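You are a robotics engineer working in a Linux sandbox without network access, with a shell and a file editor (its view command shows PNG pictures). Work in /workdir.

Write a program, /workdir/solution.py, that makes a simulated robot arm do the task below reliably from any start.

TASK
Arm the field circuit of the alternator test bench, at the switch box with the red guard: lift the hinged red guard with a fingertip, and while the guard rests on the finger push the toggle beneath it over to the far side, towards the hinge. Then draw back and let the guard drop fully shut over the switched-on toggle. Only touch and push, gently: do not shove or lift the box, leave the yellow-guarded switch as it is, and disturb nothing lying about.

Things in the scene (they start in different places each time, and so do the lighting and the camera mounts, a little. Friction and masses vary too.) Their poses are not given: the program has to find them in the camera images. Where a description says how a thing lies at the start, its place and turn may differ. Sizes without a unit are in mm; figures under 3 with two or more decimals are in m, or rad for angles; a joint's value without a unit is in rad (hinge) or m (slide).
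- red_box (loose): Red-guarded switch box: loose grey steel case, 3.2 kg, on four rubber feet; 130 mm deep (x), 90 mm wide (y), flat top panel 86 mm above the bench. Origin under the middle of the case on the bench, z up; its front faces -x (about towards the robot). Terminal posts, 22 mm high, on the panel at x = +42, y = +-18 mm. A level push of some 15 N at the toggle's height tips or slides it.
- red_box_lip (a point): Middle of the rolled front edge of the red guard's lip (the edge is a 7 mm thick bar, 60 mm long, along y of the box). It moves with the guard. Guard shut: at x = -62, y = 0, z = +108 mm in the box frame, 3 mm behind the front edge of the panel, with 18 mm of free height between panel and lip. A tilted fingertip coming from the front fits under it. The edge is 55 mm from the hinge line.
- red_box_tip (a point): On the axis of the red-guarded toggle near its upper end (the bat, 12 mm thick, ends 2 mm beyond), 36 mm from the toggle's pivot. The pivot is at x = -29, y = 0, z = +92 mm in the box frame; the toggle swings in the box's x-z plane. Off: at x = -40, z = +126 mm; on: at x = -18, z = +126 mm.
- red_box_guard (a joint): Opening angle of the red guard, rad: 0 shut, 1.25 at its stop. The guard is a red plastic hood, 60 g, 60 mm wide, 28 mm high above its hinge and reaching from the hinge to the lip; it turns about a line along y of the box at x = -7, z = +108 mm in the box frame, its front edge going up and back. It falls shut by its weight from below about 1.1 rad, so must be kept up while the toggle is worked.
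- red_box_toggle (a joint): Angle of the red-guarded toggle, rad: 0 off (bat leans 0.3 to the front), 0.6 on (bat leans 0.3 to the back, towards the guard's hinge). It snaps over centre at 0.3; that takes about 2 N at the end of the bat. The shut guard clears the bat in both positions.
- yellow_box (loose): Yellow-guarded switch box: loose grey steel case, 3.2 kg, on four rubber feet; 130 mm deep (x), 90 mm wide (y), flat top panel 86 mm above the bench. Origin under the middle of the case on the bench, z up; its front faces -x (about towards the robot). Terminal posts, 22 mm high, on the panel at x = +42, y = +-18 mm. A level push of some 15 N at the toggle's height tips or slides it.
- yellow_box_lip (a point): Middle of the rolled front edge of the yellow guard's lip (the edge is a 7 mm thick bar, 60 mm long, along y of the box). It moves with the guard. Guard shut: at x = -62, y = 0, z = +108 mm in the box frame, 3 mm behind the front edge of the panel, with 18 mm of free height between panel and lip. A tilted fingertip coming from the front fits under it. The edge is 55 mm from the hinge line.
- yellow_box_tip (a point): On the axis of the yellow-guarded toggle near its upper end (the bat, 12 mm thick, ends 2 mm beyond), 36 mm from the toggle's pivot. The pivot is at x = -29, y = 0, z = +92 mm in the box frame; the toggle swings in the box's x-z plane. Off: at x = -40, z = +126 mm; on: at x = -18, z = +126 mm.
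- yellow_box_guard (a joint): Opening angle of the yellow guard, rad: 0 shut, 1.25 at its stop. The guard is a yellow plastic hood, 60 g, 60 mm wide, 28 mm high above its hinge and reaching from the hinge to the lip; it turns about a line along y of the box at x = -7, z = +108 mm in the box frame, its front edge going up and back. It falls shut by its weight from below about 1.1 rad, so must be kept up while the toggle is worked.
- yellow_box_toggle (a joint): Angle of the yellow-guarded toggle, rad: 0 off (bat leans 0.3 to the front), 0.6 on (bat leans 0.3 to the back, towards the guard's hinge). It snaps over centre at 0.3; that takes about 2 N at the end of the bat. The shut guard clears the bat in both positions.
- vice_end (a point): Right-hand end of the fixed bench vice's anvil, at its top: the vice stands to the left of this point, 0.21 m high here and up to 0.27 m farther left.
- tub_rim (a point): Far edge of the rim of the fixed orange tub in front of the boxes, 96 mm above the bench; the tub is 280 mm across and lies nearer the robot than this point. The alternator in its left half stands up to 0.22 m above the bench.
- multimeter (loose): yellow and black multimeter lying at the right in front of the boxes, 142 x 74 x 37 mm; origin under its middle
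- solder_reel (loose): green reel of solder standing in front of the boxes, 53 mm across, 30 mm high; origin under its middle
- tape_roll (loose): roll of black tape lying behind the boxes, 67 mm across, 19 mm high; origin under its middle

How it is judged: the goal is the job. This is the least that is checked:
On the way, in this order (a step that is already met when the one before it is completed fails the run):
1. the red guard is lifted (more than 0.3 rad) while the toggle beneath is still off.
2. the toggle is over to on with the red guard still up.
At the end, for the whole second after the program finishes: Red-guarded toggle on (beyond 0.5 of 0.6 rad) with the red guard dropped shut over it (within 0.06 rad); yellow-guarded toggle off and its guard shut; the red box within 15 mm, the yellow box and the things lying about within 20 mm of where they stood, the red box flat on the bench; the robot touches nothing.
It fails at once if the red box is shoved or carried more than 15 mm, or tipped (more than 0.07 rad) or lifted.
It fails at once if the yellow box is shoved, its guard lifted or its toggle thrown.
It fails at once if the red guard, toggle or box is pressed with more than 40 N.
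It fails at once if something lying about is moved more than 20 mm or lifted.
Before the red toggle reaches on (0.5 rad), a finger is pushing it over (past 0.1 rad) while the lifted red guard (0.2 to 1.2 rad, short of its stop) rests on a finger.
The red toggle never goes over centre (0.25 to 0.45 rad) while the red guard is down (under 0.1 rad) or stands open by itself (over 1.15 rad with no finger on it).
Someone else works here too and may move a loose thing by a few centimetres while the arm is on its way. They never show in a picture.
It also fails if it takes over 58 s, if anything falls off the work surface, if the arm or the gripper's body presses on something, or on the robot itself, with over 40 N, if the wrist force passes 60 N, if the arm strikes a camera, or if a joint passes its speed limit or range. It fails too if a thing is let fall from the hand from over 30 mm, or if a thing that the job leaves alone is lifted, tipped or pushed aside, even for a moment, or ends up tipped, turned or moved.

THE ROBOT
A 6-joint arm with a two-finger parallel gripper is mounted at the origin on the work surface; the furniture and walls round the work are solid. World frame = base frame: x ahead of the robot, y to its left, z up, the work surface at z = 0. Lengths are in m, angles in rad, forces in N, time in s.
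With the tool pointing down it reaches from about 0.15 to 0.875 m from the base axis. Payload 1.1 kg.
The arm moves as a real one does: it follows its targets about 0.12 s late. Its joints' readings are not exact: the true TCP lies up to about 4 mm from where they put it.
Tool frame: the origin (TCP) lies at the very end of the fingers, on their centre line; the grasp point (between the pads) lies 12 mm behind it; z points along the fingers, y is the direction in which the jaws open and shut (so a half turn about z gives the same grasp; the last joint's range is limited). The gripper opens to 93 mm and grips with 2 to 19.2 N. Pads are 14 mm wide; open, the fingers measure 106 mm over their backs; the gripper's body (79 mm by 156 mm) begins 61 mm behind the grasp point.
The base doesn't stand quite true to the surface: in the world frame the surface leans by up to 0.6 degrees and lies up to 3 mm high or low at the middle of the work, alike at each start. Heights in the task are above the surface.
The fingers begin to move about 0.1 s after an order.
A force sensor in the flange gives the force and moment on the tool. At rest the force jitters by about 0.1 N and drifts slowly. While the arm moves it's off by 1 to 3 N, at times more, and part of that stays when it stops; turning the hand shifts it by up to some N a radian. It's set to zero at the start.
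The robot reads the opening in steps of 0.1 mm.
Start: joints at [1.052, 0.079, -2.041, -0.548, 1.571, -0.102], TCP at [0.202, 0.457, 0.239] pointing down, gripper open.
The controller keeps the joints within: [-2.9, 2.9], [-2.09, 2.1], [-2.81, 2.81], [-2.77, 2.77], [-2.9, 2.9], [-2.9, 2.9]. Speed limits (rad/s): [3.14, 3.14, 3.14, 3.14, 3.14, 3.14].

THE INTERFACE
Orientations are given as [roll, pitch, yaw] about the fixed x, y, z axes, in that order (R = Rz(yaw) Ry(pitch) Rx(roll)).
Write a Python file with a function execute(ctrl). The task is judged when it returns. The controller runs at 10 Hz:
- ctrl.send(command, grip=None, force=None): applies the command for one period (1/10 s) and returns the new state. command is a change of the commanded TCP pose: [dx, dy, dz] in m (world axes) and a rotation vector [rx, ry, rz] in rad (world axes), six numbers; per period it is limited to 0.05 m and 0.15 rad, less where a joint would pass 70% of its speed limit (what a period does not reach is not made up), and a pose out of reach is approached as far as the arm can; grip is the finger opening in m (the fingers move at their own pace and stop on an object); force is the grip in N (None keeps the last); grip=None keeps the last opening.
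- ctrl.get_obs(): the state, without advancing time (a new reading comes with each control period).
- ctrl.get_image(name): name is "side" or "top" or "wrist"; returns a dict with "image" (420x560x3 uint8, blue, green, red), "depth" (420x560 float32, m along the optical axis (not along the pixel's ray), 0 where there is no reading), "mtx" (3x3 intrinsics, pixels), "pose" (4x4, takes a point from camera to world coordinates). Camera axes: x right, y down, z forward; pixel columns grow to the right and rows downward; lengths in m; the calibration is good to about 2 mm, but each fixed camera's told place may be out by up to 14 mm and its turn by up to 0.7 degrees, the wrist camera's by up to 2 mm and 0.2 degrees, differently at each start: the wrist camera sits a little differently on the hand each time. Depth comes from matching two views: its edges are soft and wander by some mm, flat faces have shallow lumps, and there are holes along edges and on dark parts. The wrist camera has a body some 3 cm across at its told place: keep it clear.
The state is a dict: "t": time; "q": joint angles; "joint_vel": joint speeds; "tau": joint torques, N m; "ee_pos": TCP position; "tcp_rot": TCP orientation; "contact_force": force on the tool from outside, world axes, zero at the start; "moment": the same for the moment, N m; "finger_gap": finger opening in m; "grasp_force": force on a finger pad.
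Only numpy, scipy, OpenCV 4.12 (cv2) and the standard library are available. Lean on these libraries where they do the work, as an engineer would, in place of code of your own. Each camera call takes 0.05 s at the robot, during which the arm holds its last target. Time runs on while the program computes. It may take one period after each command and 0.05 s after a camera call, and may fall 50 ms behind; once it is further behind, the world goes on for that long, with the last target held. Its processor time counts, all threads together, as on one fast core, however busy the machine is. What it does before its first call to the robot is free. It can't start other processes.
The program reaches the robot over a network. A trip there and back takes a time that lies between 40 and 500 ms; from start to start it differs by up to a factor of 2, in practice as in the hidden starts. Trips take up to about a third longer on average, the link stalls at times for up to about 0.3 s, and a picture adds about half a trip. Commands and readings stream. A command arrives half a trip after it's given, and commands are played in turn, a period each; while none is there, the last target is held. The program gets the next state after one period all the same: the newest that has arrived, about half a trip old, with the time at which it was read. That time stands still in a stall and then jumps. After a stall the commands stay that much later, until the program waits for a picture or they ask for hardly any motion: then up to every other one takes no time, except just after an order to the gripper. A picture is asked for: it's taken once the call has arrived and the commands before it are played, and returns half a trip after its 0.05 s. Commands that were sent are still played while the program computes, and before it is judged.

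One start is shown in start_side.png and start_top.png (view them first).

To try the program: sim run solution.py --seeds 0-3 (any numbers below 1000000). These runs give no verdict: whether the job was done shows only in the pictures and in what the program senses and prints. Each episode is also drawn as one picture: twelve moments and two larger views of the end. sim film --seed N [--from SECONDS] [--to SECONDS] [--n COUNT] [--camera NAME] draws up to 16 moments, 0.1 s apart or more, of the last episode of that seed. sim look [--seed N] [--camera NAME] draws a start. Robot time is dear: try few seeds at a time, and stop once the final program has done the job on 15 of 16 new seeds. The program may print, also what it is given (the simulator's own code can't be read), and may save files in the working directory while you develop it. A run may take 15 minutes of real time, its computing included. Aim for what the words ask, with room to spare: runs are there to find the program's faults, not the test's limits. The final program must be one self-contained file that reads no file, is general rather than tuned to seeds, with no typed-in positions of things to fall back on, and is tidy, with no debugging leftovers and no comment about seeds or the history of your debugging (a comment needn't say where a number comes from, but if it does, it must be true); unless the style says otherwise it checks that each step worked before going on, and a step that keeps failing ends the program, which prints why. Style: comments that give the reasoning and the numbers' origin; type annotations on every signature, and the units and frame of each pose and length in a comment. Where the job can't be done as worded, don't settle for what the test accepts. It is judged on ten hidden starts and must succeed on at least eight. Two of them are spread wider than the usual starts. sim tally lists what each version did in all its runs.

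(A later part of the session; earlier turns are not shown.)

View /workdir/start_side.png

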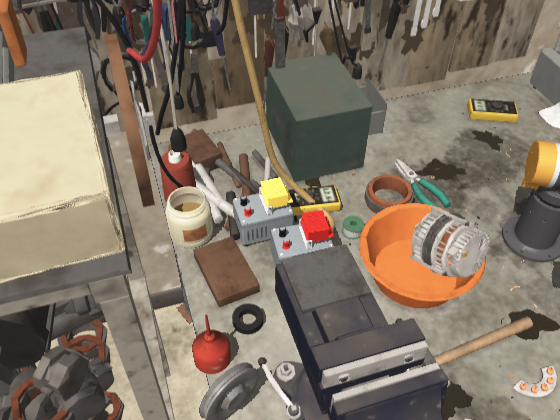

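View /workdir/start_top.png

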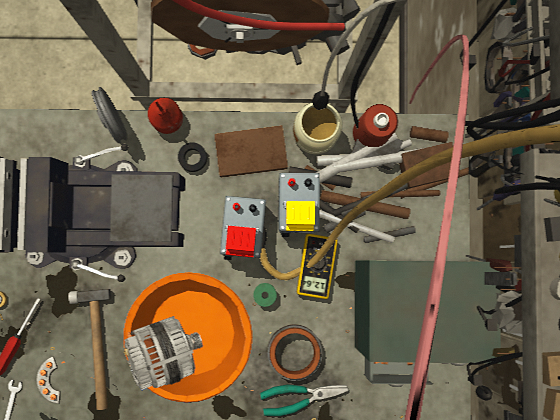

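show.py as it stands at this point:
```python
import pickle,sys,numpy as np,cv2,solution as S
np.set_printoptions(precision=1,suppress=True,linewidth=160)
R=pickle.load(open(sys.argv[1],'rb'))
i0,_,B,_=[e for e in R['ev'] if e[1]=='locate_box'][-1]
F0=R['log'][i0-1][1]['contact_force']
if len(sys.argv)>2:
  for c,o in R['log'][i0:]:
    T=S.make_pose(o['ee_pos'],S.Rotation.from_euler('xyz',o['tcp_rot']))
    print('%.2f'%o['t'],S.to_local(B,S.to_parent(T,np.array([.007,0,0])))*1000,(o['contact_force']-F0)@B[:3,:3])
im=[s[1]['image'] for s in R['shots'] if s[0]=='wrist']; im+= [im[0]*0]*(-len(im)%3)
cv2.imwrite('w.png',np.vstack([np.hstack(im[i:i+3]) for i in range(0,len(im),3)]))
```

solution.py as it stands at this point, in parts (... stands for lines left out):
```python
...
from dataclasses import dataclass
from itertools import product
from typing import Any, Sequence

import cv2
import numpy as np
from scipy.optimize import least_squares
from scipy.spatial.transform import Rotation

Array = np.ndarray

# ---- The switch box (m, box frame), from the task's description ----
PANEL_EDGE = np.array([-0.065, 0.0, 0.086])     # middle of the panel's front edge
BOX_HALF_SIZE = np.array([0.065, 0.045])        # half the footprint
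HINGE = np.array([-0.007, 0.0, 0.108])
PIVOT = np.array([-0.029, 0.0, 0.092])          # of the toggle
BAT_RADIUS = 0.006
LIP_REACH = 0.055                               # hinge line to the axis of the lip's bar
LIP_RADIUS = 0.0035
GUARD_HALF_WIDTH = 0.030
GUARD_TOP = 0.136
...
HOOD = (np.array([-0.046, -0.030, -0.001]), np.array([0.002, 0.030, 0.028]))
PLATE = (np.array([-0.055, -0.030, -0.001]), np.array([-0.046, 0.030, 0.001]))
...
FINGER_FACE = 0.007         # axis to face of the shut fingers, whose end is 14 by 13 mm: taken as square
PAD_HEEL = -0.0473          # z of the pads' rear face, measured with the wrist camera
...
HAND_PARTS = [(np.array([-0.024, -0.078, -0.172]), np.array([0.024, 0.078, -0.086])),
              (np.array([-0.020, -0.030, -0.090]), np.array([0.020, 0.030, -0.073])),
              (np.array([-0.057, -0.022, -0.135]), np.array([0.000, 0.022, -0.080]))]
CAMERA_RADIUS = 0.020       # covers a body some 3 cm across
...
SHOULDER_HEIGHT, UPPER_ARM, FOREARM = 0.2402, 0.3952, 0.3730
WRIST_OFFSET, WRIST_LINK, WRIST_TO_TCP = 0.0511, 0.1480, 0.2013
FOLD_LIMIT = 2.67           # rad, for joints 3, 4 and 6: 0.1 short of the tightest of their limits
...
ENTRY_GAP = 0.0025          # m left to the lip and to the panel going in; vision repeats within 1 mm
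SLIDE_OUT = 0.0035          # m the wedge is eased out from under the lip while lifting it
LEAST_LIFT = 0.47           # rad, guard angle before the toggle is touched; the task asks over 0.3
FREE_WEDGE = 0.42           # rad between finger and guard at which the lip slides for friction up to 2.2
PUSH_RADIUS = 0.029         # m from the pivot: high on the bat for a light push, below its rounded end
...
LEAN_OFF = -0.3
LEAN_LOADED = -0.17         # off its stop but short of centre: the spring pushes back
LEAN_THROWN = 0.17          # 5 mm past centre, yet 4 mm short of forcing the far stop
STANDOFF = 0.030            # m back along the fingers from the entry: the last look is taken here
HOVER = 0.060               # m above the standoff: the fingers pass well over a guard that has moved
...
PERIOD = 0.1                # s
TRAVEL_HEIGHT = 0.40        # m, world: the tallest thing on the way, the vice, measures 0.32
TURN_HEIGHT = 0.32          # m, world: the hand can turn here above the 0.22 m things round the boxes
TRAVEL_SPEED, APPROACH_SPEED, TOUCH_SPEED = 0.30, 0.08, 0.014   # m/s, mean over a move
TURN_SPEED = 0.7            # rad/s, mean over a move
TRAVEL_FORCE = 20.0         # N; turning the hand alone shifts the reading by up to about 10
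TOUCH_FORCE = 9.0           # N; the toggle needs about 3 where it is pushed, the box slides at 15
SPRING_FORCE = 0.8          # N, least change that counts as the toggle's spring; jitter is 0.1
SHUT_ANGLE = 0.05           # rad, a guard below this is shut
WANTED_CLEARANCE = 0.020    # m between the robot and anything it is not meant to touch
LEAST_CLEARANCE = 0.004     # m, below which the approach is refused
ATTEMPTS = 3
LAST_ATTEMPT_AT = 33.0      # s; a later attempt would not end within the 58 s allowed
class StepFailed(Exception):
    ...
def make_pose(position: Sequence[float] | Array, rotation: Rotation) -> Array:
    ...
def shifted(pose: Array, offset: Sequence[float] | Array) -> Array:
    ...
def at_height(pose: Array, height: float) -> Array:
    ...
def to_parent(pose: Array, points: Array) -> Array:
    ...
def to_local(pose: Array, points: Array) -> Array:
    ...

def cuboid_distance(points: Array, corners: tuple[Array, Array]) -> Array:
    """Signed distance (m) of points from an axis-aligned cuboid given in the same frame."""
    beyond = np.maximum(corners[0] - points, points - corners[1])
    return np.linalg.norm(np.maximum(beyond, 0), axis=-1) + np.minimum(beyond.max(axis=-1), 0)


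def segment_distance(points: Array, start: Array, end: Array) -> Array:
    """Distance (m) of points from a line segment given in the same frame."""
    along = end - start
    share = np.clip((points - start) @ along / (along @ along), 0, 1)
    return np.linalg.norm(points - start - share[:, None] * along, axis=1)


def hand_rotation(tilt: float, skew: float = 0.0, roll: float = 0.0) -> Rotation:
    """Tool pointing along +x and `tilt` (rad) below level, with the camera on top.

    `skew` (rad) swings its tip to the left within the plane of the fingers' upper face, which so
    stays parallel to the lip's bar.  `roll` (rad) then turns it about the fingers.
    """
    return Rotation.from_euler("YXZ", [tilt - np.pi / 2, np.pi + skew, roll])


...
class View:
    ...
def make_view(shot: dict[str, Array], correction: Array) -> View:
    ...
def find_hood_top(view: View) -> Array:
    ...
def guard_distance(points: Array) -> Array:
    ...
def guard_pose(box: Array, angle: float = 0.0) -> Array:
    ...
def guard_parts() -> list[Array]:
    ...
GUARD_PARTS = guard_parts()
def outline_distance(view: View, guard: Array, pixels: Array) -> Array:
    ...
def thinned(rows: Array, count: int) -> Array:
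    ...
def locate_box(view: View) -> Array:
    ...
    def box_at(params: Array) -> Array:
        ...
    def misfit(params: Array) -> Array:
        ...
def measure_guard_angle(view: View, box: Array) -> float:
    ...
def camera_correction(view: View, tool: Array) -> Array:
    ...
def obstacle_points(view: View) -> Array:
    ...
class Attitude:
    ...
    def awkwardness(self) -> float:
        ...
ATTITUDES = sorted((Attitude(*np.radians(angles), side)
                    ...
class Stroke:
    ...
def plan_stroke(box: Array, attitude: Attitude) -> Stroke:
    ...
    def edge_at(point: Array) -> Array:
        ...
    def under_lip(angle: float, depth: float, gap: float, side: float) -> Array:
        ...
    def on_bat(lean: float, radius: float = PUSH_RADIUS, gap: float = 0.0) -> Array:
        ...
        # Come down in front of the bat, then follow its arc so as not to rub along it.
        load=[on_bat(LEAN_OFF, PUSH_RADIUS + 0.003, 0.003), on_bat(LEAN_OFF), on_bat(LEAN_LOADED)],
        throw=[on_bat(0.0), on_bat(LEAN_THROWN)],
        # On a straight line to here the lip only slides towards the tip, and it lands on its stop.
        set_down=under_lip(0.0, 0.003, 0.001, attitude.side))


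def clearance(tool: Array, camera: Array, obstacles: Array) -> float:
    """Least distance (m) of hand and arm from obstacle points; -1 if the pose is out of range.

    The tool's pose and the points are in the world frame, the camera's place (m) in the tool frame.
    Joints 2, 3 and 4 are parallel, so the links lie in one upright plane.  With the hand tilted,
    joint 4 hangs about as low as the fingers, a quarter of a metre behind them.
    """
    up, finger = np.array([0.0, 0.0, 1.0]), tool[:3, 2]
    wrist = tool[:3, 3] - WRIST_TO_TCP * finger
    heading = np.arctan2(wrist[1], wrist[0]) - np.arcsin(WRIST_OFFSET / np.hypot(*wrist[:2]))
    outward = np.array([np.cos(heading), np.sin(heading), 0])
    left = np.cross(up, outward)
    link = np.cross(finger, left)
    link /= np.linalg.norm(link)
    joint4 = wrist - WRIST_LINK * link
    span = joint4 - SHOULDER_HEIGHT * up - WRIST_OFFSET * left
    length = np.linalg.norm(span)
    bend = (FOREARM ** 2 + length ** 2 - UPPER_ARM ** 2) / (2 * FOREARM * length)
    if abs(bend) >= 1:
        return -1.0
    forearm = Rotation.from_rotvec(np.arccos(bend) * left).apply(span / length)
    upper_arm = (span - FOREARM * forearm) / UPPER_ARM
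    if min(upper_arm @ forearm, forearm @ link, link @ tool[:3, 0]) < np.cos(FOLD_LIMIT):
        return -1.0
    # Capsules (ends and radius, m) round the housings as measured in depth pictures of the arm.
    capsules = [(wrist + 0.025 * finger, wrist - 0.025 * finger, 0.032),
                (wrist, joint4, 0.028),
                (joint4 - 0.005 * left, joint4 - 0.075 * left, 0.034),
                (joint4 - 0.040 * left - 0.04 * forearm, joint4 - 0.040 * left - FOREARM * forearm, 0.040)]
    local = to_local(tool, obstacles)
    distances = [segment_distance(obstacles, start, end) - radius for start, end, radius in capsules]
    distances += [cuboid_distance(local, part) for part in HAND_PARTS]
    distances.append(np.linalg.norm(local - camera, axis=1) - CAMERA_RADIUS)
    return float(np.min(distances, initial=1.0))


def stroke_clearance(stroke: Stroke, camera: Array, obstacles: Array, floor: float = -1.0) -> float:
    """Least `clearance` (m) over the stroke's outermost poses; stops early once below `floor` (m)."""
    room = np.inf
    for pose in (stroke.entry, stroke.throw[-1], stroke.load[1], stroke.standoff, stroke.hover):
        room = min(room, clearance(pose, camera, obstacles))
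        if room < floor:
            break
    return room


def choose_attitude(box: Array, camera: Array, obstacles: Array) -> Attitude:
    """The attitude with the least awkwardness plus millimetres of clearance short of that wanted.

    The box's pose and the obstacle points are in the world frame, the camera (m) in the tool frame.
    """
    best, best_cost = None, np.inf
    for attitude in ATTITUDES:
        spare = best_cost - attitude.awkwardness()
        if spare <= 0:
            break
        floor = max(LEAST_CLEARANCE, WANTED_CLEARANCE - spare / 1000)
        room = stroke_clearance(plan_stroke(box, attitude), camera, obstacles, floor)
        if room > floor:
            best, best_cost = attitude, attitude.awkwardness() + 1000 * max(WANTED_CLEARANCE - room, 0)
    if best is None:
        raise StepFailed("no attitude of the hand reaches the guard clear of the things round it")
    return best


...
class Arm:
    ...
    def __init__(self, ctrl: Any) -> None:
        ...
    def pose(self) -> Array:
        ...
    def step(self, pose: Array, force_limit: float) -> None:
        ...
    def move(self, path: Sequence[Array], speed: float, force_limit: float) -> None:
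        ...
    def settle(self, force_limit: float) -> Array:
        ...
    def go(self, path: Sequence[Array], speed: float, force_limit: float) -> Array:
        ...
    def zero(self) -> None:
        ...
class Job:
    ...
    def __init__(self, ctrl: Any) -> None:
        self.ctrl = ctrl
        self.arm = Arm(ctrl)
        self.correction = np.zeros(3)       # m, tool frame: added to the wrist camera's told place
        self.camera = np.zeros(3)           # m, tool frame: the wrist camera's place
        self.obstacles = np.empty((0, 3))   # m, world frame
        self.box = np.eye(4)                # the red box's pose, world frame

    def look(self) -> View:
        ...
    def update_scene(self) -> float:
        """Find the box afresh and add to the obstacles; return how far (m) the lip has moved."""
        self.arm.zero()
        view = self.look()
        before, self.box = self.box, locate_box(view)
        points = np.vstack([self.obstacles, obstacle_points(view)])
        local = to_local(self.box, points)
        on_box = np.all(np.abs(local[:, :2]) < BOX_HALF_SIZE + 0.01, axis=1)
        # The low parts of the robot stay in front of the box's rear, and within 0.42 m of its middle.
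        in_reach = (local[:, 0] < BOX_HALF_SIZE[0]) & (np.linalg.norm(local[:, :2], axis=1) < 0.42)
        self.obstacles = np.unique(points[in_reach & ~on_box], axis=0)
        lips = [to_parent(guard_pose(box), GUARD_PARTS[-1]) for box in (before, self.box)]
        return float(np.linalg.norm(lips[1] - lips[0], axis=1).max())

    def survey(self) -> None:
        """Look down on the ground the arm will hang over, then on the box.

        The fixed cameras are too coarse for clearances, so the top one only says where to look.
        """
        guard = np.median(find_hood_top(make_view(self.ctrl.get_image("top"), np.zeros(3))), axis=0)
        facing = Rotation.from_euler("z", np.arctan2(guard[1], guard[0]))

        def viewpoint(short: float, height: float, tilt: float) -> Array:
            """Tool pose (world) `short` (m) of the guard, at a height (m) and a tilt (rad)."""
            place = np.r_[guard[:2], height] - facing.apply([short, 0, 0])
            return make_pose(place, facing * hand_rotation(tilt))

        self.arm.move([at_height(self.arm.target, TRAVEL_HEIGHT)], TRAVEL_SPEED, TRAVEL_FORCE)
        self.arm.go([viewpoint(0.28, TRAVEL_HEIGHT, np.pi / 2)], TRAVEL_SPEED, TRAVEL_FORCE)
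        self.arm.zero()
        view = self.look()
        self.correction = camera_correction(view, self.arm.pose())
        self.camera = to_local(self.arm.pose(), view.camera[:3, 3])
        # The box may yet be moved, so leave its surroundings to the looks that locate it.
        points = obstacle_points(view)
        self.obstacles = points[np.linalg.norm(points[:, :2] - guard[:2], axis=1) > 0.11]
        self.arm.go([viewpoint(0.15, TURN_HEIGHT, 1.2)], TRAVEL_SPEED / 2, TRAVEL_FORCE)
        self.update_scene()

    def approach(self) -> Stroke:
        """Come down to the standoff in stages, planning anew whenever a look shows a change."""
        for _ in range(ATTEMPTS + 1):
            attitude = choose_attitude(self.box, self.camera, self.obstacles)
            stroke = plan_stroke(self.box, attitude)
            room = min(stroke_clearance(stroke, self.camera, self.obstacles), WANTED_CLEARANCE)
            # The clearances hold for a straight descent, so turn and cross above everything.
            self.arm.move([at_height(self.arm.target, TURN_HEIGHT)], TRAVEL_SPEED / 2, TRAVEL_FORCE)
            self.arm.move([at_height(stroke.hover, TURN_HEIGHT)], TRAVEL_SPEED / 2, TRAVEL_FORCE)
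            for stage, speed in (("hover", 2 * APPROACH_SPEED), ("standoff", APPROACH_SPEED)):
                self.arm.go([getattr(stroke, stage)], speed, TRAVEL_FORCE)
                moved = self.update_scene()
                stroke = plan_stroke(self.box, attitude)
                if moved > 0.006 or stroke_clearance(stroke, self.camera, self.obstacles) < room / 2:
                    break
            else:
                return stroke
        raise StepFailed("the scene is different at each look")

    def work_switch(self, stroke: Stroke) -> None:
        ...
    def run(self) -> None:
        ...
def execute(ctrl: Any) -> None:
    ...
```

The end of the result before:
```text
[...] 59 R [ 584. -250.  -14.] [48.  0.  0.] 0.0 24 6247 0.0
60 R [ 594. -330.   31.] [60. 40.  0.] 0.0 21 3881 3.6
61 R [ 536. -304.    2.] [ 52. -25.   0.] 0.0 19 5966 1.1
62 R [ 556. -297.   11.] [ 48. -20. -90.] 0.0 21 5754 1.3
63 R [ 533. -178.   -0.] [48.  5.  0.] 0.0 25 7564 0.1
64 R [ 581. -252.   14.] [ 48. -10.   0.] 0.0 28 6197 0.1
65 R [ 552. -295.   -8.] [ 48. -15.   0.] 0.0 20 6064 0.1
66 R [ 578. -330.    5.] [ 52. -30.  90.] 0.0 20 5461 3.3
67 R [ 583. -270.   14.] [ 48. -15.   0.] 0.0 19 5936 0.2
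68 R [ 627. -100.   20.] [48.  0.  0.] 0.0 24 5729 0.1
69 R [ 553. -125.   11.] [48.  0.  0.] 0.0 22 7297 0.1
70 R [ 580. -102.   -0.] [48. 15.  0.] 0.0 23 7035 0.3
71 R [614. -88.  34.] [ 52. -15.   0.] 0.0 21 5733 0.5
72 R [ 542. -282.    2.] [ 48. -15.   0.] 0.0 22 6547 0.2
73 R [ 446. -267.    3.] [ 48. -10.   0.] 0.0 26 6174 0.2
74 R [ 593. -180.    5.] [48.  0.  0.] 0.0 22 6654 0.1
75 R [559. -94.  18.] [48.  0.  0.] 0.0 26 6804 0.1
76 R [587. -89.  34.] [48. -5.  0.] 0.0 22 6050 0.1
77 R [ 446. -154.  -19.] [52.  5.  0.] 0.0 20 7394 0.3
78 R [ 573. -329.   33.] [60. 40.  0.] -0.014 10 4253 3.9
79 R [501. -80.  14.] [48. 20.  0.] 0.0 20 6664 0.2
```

```bash
cd /workdir; python - <<'E'
s=open('solution.py').read()
def rep(a,b,n=1):
    global s
    assert s.count(a)==n,(a,s.count(a))
    s=s.replace(a,b)
def between(a,b,new):
    global s
    i=s.index(a); j=s.index(b,i) if b else len(s)
    s=s[:i]+new+s[j:]
rep("from scipy.spatial.transform","from scipy.spatial import KDTree\nfrom scipy.spatial.transform")
between("def segment_distance","def hand_rotation","")
rep("obstacles: Array","obstacles: KDTree",3)
between("    local = to_local(tool, obstacles)","def stroke_clearance",'''    distances = [obstacles.query(np.linspace(start, end, 12), distance_upper_bound=0.1)[0].min() - radius
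                 for start, end, radius in capsules]
    # The whole hand lies within 0.1 m of a point 0.12 m behind the TCP.
    nearby = obstacles.query_ball_point(tool[:3, 3] - 0.12 * finger, 0.1 + WANTED_CLEARANCE)
    if nearby:
        local = to_local(tool, obstacles.data[nearby])
        distances += [cuboid_distance(local, part).min() for part in HAND_PARTS]
        distances.append(np.linalg.norm(local - camera, axis=1).min() - CAMERA_RADIUS)
    return float(min(*distances, WANTED_CLEARANCE))


''')
rep('''"""Least distance (m) of hand and arm from obstacle points; -1 if the pose is out of range.
''','''"""Distance (m) of hand and arm from obstacle points, up to that wanted; -1 if out of range.
''')
rep("joint4 - 0.040 * left - FOREARM * forearm, 0.040)","joint4 - 0.040 * left - 0.25 * forearm, 0.040)")
rep("1000 * max(WANTED_CLEARANCE - room, 0)","1000 * (WANTED_CLEARANCE - room)")
rep("room = min(stroke_clearance(stroke, self.camera, self.obstacles), WANTED_CLEARANCE)","room = stroke_clearance(stroke, self.camera, self.obstacles)")
rep("self.obstacles = np.empty((0, 3))   # m, world frame","self.obstacles = KDTree(np.empty((0, 3)))   # points, m, world frame")
rep("np.vstack([self.obstacles, ","np.vstack([self.obstacles.data, ")
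rep("np.unique(points[in_reach & ~on_box], axis=0)","KDTree(np.unique(points[in_reach & ~on_box], axis=0))")
rep("self.obstacles = points[np.linalg.norm(points[:, :2] - guard[:2], axis=1) > 0.11]","self.obstacles = KDTree(points[np.linalg.norm(points[:, :2] - guard[:2], axis=1) > 0.11])")
open('solution.py','w').write(s)
E
sed -i 's/len(a\[2\])/a[2].n/' dbg.txt
cat solution.py dbg.txt > dev.py; for s in 2 22 36 20; do sim run dev.py --seeds $s; done
```

```text
seed 2: ran (26.92 s, 0.88 s of it while the program computed)
  peaks (forces smoothed over 0.04 s; joint_speed as a share of its limit): {'wrist_N': 4.82, 'joint_speed': 0.42}
  printed:
    3.4 camera_correction [ 1.79 -0.19 -0.8 ]
    5.5 locate_box (array([557.83, -94.74, 105.47]), -24.7)
    5.5 choose_attitude (array([56., 20.,  0.]), 0.0, 'room 19', 4913)
    8.6 locate_box (array([557.77, -95.3 , 106.22]), -24.4)
    10.4 locate_box (array([557.67, -95.53, 106.52]), -24.5)
    12.8   go F [-0.38 -0.12 -0.01] err [0.02 0.02 0.01]
    15.7   go F [-0.94  0.6  -0.43] err [0.14 0.34 0.03]
    15.7 measure_guard_angle 0.56
    18.2   go F [-3.22  1.51  0.98] err [-0.09  0.24 -0.54]
    20.1   go F [-0.61  0.29 -0.37] err [ 0.01 -0.04  0.01]
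    21.5   go F [ 0.07  0.09 -0.56] err [ 0.05  0.   -0.08]
    25.1 measure_guard_angle 0.0
    Done: the toggle is on and the guard is shut.
    rec/r_92209929.pkl
seed 2 drawn, picture: /workdir/pics/film_7_2.png
1 run
seed 22: ran (50.77 s, 2.03 s of it while the program computed)
  peaks (forces smoothed over 0.04 s; joint_speed as a share of its limit): {'wrist_N': 5.7, 'joint_speed': 0.45}
  printed:
    3.9 camera_correction [ 0.92 -0.12 -1.17]
    6.5 locate_box (array([ 549.67, -335.99,  104.58]), 23.3)
    6.5 choose_attitude (array([ 48., -40.,  90.]), 0.014, 'room 19', 4602)
    11.2 locate_box (array([ 548.39, -335.29,  104.93]), 23.5)
    13.0 locate_box (array([ 548.79, -335.7 ,  104.94]), 23.2)
    15.4   go F [ 0.1  -0.08 -0.  ] err [-0.04  0.01 -0.03]
    18.5   go F [-3.1   0.87 -1.11] err [-0.22 -0.28  0.02]
    18.5 measure_guard_angle 0.44
    21.6   go F [-2.61 -0.76 -0.9 ] err [ 0.21  0.47 -0.21]
    23.2   go F [-2.97 -1.85  1.63] err [-0.17 -0.6   0.72]
    24.5   go F [ 0.43  0.14 -0.57] err [ 0.04  0.13 -0.12]
    Trying again: the toggle was not felt to go over.
    28.5 choose_attitude (array([ 48., -40.,  90.]), 0.014, 'room 20', 4827)
    32.0 locate_box (array([ 548.42, -335.29,  104.91]), 23.4)
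    33.8 locate_box (array([ 548.9 , -335.72,  104.94]), 23.3)
    36.3   go F [-0.23  0.04 -0.54] err [-0.02  0.02 -0.01]
    39.3   go F [-0.98 -0.09 -1.06] err [-0.13 -0.18 -0.03]
    39.3 measure_guard_angle 0.45
    42.1   go F [-0.22 -0.28 -0.93] err [ 0.05  0.12 -0.16]
    43.8   go F [-3.21 -1.78  1.52] err [-0.19 -0.61  0.6 ]
    45.1   go F [ 0.07  0.16 -0.43] err [ 0.08  0.16 -0.07]
    Stopped: the toggle was not felt to go over.
    rec/r_92211394.pkl
seed 22 drawn, picture: /workdir/pics/film_8_22.png
1 run
seed 36: ran (28.63 s, 0.91 s of it while the program computed)
  peaks (forces smoothed over 0.04 s; joint_speed as a share of its limit): {'wrist_N': 4.6, 'joint_speed': 0.45}
  printed:
    3.5 camera_correction [ 0.12 -0.69 -1.41]
    5.7 locate_box (array([494.  , -72.99, 106.39]), -14.6)
    5.7 choose_attitude (array([60., 20.,  0.]), 0.0, 'room 20', 4698)
    9.2 locate_box (array([494.05, -73.85, 106.88]), -15.2)
    11.1 locate_box (array([493.84, -74.27, 107.16]), -15.1)
    13.5   go F [-0.04 -0.47  0.04] err [0.13 0.11 0.12]
    17.0   go F [-0.77 -0.21 -0.61] err [0.14 0.16 0.06]
    17.0 measure_guard_angle 0.63
    19.6   go F [-2.9   0.48  0.18] err [-0.01  0.26 -0.4 ]
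    21.4   go F [-0.46 -0.07 -0.38] err [0.15 0.14 0.14]
    23.0   go F [ 0.37 -0.11 -0.52] err [ 0.12  0.12 -0.02]
    26.8 measure_guard_angle -0.01
    Done: the toggle is on and the guard is shut.
    rec/r_92212638.pkl
seed 36 drawn, picture: /workdir/pics/film_9_36.png
1 run
seed 20: ran (26.89 s, 0.51 s of it while the program computed)
  peaks (forces smoothed over 0.04 s; joint_speed as a share of its limit): {'wrist_N': 4.39, 'joint_speed': 0.45}
  printed:
    3.9 camera_correction [ 0.17 -0.16  0.24]
    6.2 locate_box (array([ 545.24, -311.62,  104.28]), -24.0)
    6.2 choose_attitude (array([ 52., -20.,   0.]), 0.0, 'room 19', 4631)
    9.2 locate_box (array([ 546.08, -310.75,  104.86]), -24.3)
    10.9 locate_box (array([ 546.5 , -311.15,  105.  ]), -24.0)
    13.2   go F [-0.29  0.33 -0.34] err [-0.03 -0.   -0.02]
    16.0   go F [-1.06  1.15 -0.7 ] err [-0.06 -0.5   0.24]
    16.0 measure_guard_angle 0.49
    18.4   go F [-3.28  1.35 -0.39] err [-0.27 -0.1  -0.57]
    20.0   go F [-0.31  0.32 -0.66] err [0.03 0.03 0.05]
    21.2   go F [ 0.58  0.04 -1.03] err [-0.01  0.03 -0.1 ]
    25.2 measure_guard_angle -0.01
    Done: the toggle is on and the guard is shut.
    rec/r_92213875.pkl
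seed 20 drawn, picture: /workdir/pics/film_10_20.png
1 run
```

```bash
cd /workdir; sed -i "s/^i0,_,B,_=.*/i0,_,B,_=[e for e in R['ev'] if e[1]=='locate_box'][int(sys.argv[2]) if len(sys.argv)>2 else -1]; A=[e for e in R['ev'] if e[1]=='choose_attitude'][0][2]; nrm=B[:3,:3]@S.hand_rotation(A.tilt).as_matrix()[:,0]/; s/S.to_parent(T,np.array(\[.007,0,0\]))/T[:3,3]+.007*nrm/" show.py; cat > ld.py <<'E'
import pickle,solution
class U(pickle.Unpickler):
    def find_class(s,m,n):
        return getattr(solution,n) if n=='Attitude' else super().find_class(m,n)
def load(f): return U(open(f,'rb')).load()
E
sed -i "s/^R=pickle.load.*/import ld; R=ld.load(sys.argv[1])/" show.py; python show.py rec/r_92211394.pkl 2 | sed -n 20,135p; sim film --seed 22 --from 14.5 --to 26 --n 16 --camera wrist
```

View /workdir/w.png

```text
15.43 [-61.6  14.   98.5] [-0.  -0.2 -0. ]
15.48 [-61.6  14.   98.5] [-0.3  0.   0.1]
15.62 [-61.6  14.   98.5] [-0.3  0.2 -0.2]
15.72 [-61.6  14.   98.5] [-0.2  0.  -0.1]
15.82 [-61.6  14.   98.4] [-0.  -0.1 -0.2]
15.92 [-61.6  14.   98.3] [-0.2 -0.1 -0.2]
16.01 [-61.6  13.9  98.4] [-0.3  0.1 -0.3]
16.12 [-61.5  13.8  99.8] [-0.2 -0.3 -0.6]
16.23 [-61.5  13.8 101.3] [ 0.1 -0.5 -0.9]
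16.31 [-61.4  13.7 102.5] [-0.1 -0.4 -1.2]
16.42 [-61.3  13.6 103.9] [-0.9  1.4 -1.5]
16.52 [-61.2  13.  105.5] [-0.6  0.8 -1.1]
16.62 [-61.4  12.1 107.2] [-0.2  0.6 -1.1]
16.70 [-61.7  11.2 108.6] [-0.1  0.7 -0.8]
16.82 [-61.9  10.1 110.7] [-0.   0.7 -1.1]
16.92 [-62.    9.2 112.5] [ 0.1  0.4 -1.3]
17.00 [-62.    8.5 114. ] [-0.8 -0.  -1.5]
17.11 [-62.    7.7 115.8] [-0.2 -0.  -0.5]
17.21 [-61.9   6.9 117.5] [-0.1 -0.2 -0.9]
17.31 [-61.7   6.2 119.2] [-0.3  0.3 -0.8]
17.43 [-61.3   5.  121.3] [-0.5  0.7 -1.5]
17.52 [-60.9   4.1 122.8] [-0.3  0.4 -1.3]
17.62 [-60.4   3.1 124.4] [-0.3  0.1 -0.8]
17.71 [-60.1   2.5 125.3] [-0.6  0.7 -1.7]
17.82 [-59.8   1.9 126.2] [-1.7  2.  -1.8]
17.93 [-59.5   1.2 127.2] [-1.7  2.  -1.7]
18.01 [-59.2   0.6 128.1] [-1.9  2.2 -1.9]
18.12 [-58.9   0.1 129. ] [-2.1  1.9 -2. ]
18.18 [-58.7  -0.1 129.4] [-2.4  2.1 -1.6]
18.31 [-58.4  -0.2 129.7] [-2.3  2.  -1.4]
18.41 [-58.3  -0.2 129.8] [-2.5  2.1 -1.1]
18.52 [-58.2  -0.2 129.8] [-2.7  1.9 -0.9]
18.90 [-58.1  -0.1 129.8] [-3.   1.7 -0.8]
19.09 [-58.1  -0.1 129.8] [-3.2  1.7 -0.9]
19.18 [-58.1  -0.1 129.8] [-3.   1.8 -0.8]
19.28 [-58.   -0.1 129.9] [-3.7  1.9 -0.7]
19.38 [-57.8  -0.1 130. ] [-4.5  2.  -0.4]
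19.49 [-56.7  -0.3 130.5] [-2.3 -0.1 -0.2]
19.59 [-55.6   0.  129.7] [-2.  -0.2 -0.1]
19.69 [-54.5   0.6 128.1] [-1.7 -0.3  0.2]
19.79 [-53.3   1.1 126.5] [-1.6 -0.1 -0.5]
19.90 [-52.    1.5 125. ] [-1.8 -0.6  0.1]
19.99 [-50.5   2.  123.7] [-0.8 -0.6 -0.2]
20.09 [-48.7   2.6 122.3] [-1.  -0.5 -0.6]
20.19 [-47.4   2.9 121. ] [-0.8 -0.4 -0.7]
20.28 [-46.2   2.9 119.9] [-1.  -0.2  0.1]
20.39 [-44.5   2.5 119.1] [-1.  -0.4  0.1]
20.47 [-43.5   2.3 118.6] [-0.9  0.2 -0.1]
20.60 [-41.7   2.2 118.5] [-0.7 -0.6 -0.5]
20.68 [-41.    2.3 118.4] [-1.1 -0.4  0.1]
20.71 [-40.9   2.3 118.3] [-1.8 -0.2 -0. ]
20.89 [-40.4   2.2 118.4] [-3.9  0.1  0.3]
20.98 [-40.2   2.2 118.6] [-3.6 -0.4 -0.1]
21.10 [-39.9   2.3 118.9] [-3.2 -0.5 -0.9]
21.20 [-39.7   2.4 119.1] [-2.8 -0.9 -0.8]
21.29 [-39.5   2.4 119.2] [-2.8 -0.9 -1.1]
21.40 [-39.2   2.6 119.3] [-2.8  0.2 -0.9]
21.49 [-39.    2.7 119.4] [-2.9  0.4 -0.9]
21.59 [-38.9   2.8 119.4] [-2.4  0.4 -0.8]
21.69 [-38.9   2.8 119.5] [-2.6  0.3 -0.8]
21.78 [-38.9   2.8 119.5] [-2.3  0.3 -0.8]
21.89 [-38.8   2.9 119.5] [-2.5  0.4 -1. ]
22.00 [-38.8   2.9 119.5] [-2.5  0.3 -1. ]
22.09 [-38.5   2.9 119.7] [-2.9  0.5 -1.1]
22.19 [-37.8   2.9 120. ] [-2.9  0.9 -1.3]
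22.29 [-36.8   2.9 120.4] [-2.6  0.8 -0.9]
22.40 [-35.3   2.9 120.9] [-1.8  0.3 -0.8]
22.49 [-34.    3.  121.2] [-1.6  0.  -0.5]
22.57 [-32.8   3.1 121.4] [-1.5  0.2  0.1]
22.68 [-31.3   3.2 121.7] [-0.6 -0.4 -0.7]
22.77 [-30.5   3.  122. ] [-1.6 -0.5  0.3]
22.90 [-29.8   2.9 122.2] [-3.  -0.2  1.2]
23.00 [-29.5   2.8 122.2] [-3.3 -0.5  1.5]
23.09 [-29.4   2.8 122.2] [-3.4 -0.6  1.6]
23.19 [-29.4   2.8 122.2] [-3.8 -0.4  1.8]
23.30 [-29.4   2.8 122.1] [-3.9 -0.5  2. ]
23.39 [-29.3   2.8 122.2] [-4.2 -0.7  2.2]
23.49 [-29.4   2.9 122.1] [-4.3 -0.7  2.2]
23.60 [-29.2   2.9 122.2] [-4.6 -0.9  2.6]
23.70 [-29.8   3.2 121.9] [-1.9 -2.5  0.9]
23.77 [-30.8   3.3 121.1] [ 0.8 -3.3 -0.5]
23.88 [-32.7   3.7 120.3] [ 0.4 -0.7 -0.1]
23.98 [-35.1   3.6 119.6] [ 0.1 -0.7  0. ]
24.09 [-37.2   3.2 119.5] [ 0.  -0.3 -0.4]
24.18 [-38.4   2.9 119.5] [-0.1 -0.5 -0.5]
24.29 [-39.1   2.6 119.5] [ 0.5  0.  -0.5]
24.39 [-39.2   2.6 119.5] [ 0.5 -0.1 -0.6]
24.48 [-39.2   2.6 119.5] [ 0.3 -0.1 -0.6]
24.58 [-39.2   2.6 119.5] [ 0.3  0.  -0.5]
24.68 [-39.3   2.5 119.6] [ 0.5 -0.2 -0.7]
24.78 [-39.3   2.5 119.6] [ 0.5  0.2 -0.4]
24.89 [-39.6   2.6 119.6] [ 0.4  0.1 -0.5]
24.99 [-40.2   2.8 119.3] [ 0.4 -0.1 -0.3]
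25.09 [-41.1   3.2 118.8] [ 0.3  0.1 -0.2]
25.19 [-42.3   3.7 118.1] [ 0.1 -0.3 -0.8]
25.28 [-43.7   4.3 117.5] [ 0.2 -1.  -0.1]
25.39 [-45.5   5.1 116.5] [ 0.6  0.  -0.2]
25.50 [-47.6   6.  115.5] [ 0.8 -0.3 -0.6]
25.60 [-49.8   6.9 114.4] [ 0.4 -0.5 -0.4]
25.69 [-51.8   7.8 113.3] [ 0.3 -0.8 -0.8]
25.79 [-54.2   8.8 112.1] [ 0.7 -0.3 -0.8]
25.89 [-56.7   9.9 110.9] [ 0.6 -0.4 -0.2]
26.00 [-59.5  11.  109.5] [ 0.1 -0.5 -0.7]
26.10 [-62.1  12.2 108.2] [ 0.4  0.2 -0.5]
26.20 [-64.7  13.3 106.9] [ 0.7 -0.5 -0.1]
26.30 [-66.8  15.  106.2] [ 0.8 -0.8 -0.4]
26.40 [-68.4  17.6 106. ] [-0.2 -0.9 -0.7]
26.48 [-69.4  19.6 107.3] [ 0.5 -1.  -0.9]
26.59 [-70.6  21.9 109.2] [ 0.2 -1.1 -0.7]
26.68 [-71.5  23.7 110.4] [ 0.5 -0.4 -0.3]
26.79 [-72.8  26.  111.8] [ 0.4 -0.3 -0.8]
26.89 [-73.8  27.7 112.8] [ 0.3 -0.4 -0.4]
27.00 [-74.9  29.4 113.6] [ 0.4 -0.5 -0.6]
27.10 [-75.6  30.7 114.3] [ 0.3 -0.6 -0.9]
27.18 [-76.1  31.7 114.7] [ 0.3 -0.6 -0.8]
27.28 [-76.5  32.5 115.2] [ 0.1 -0.5 -0.6]
picture: /workdir/pics/part_1_22.png
```

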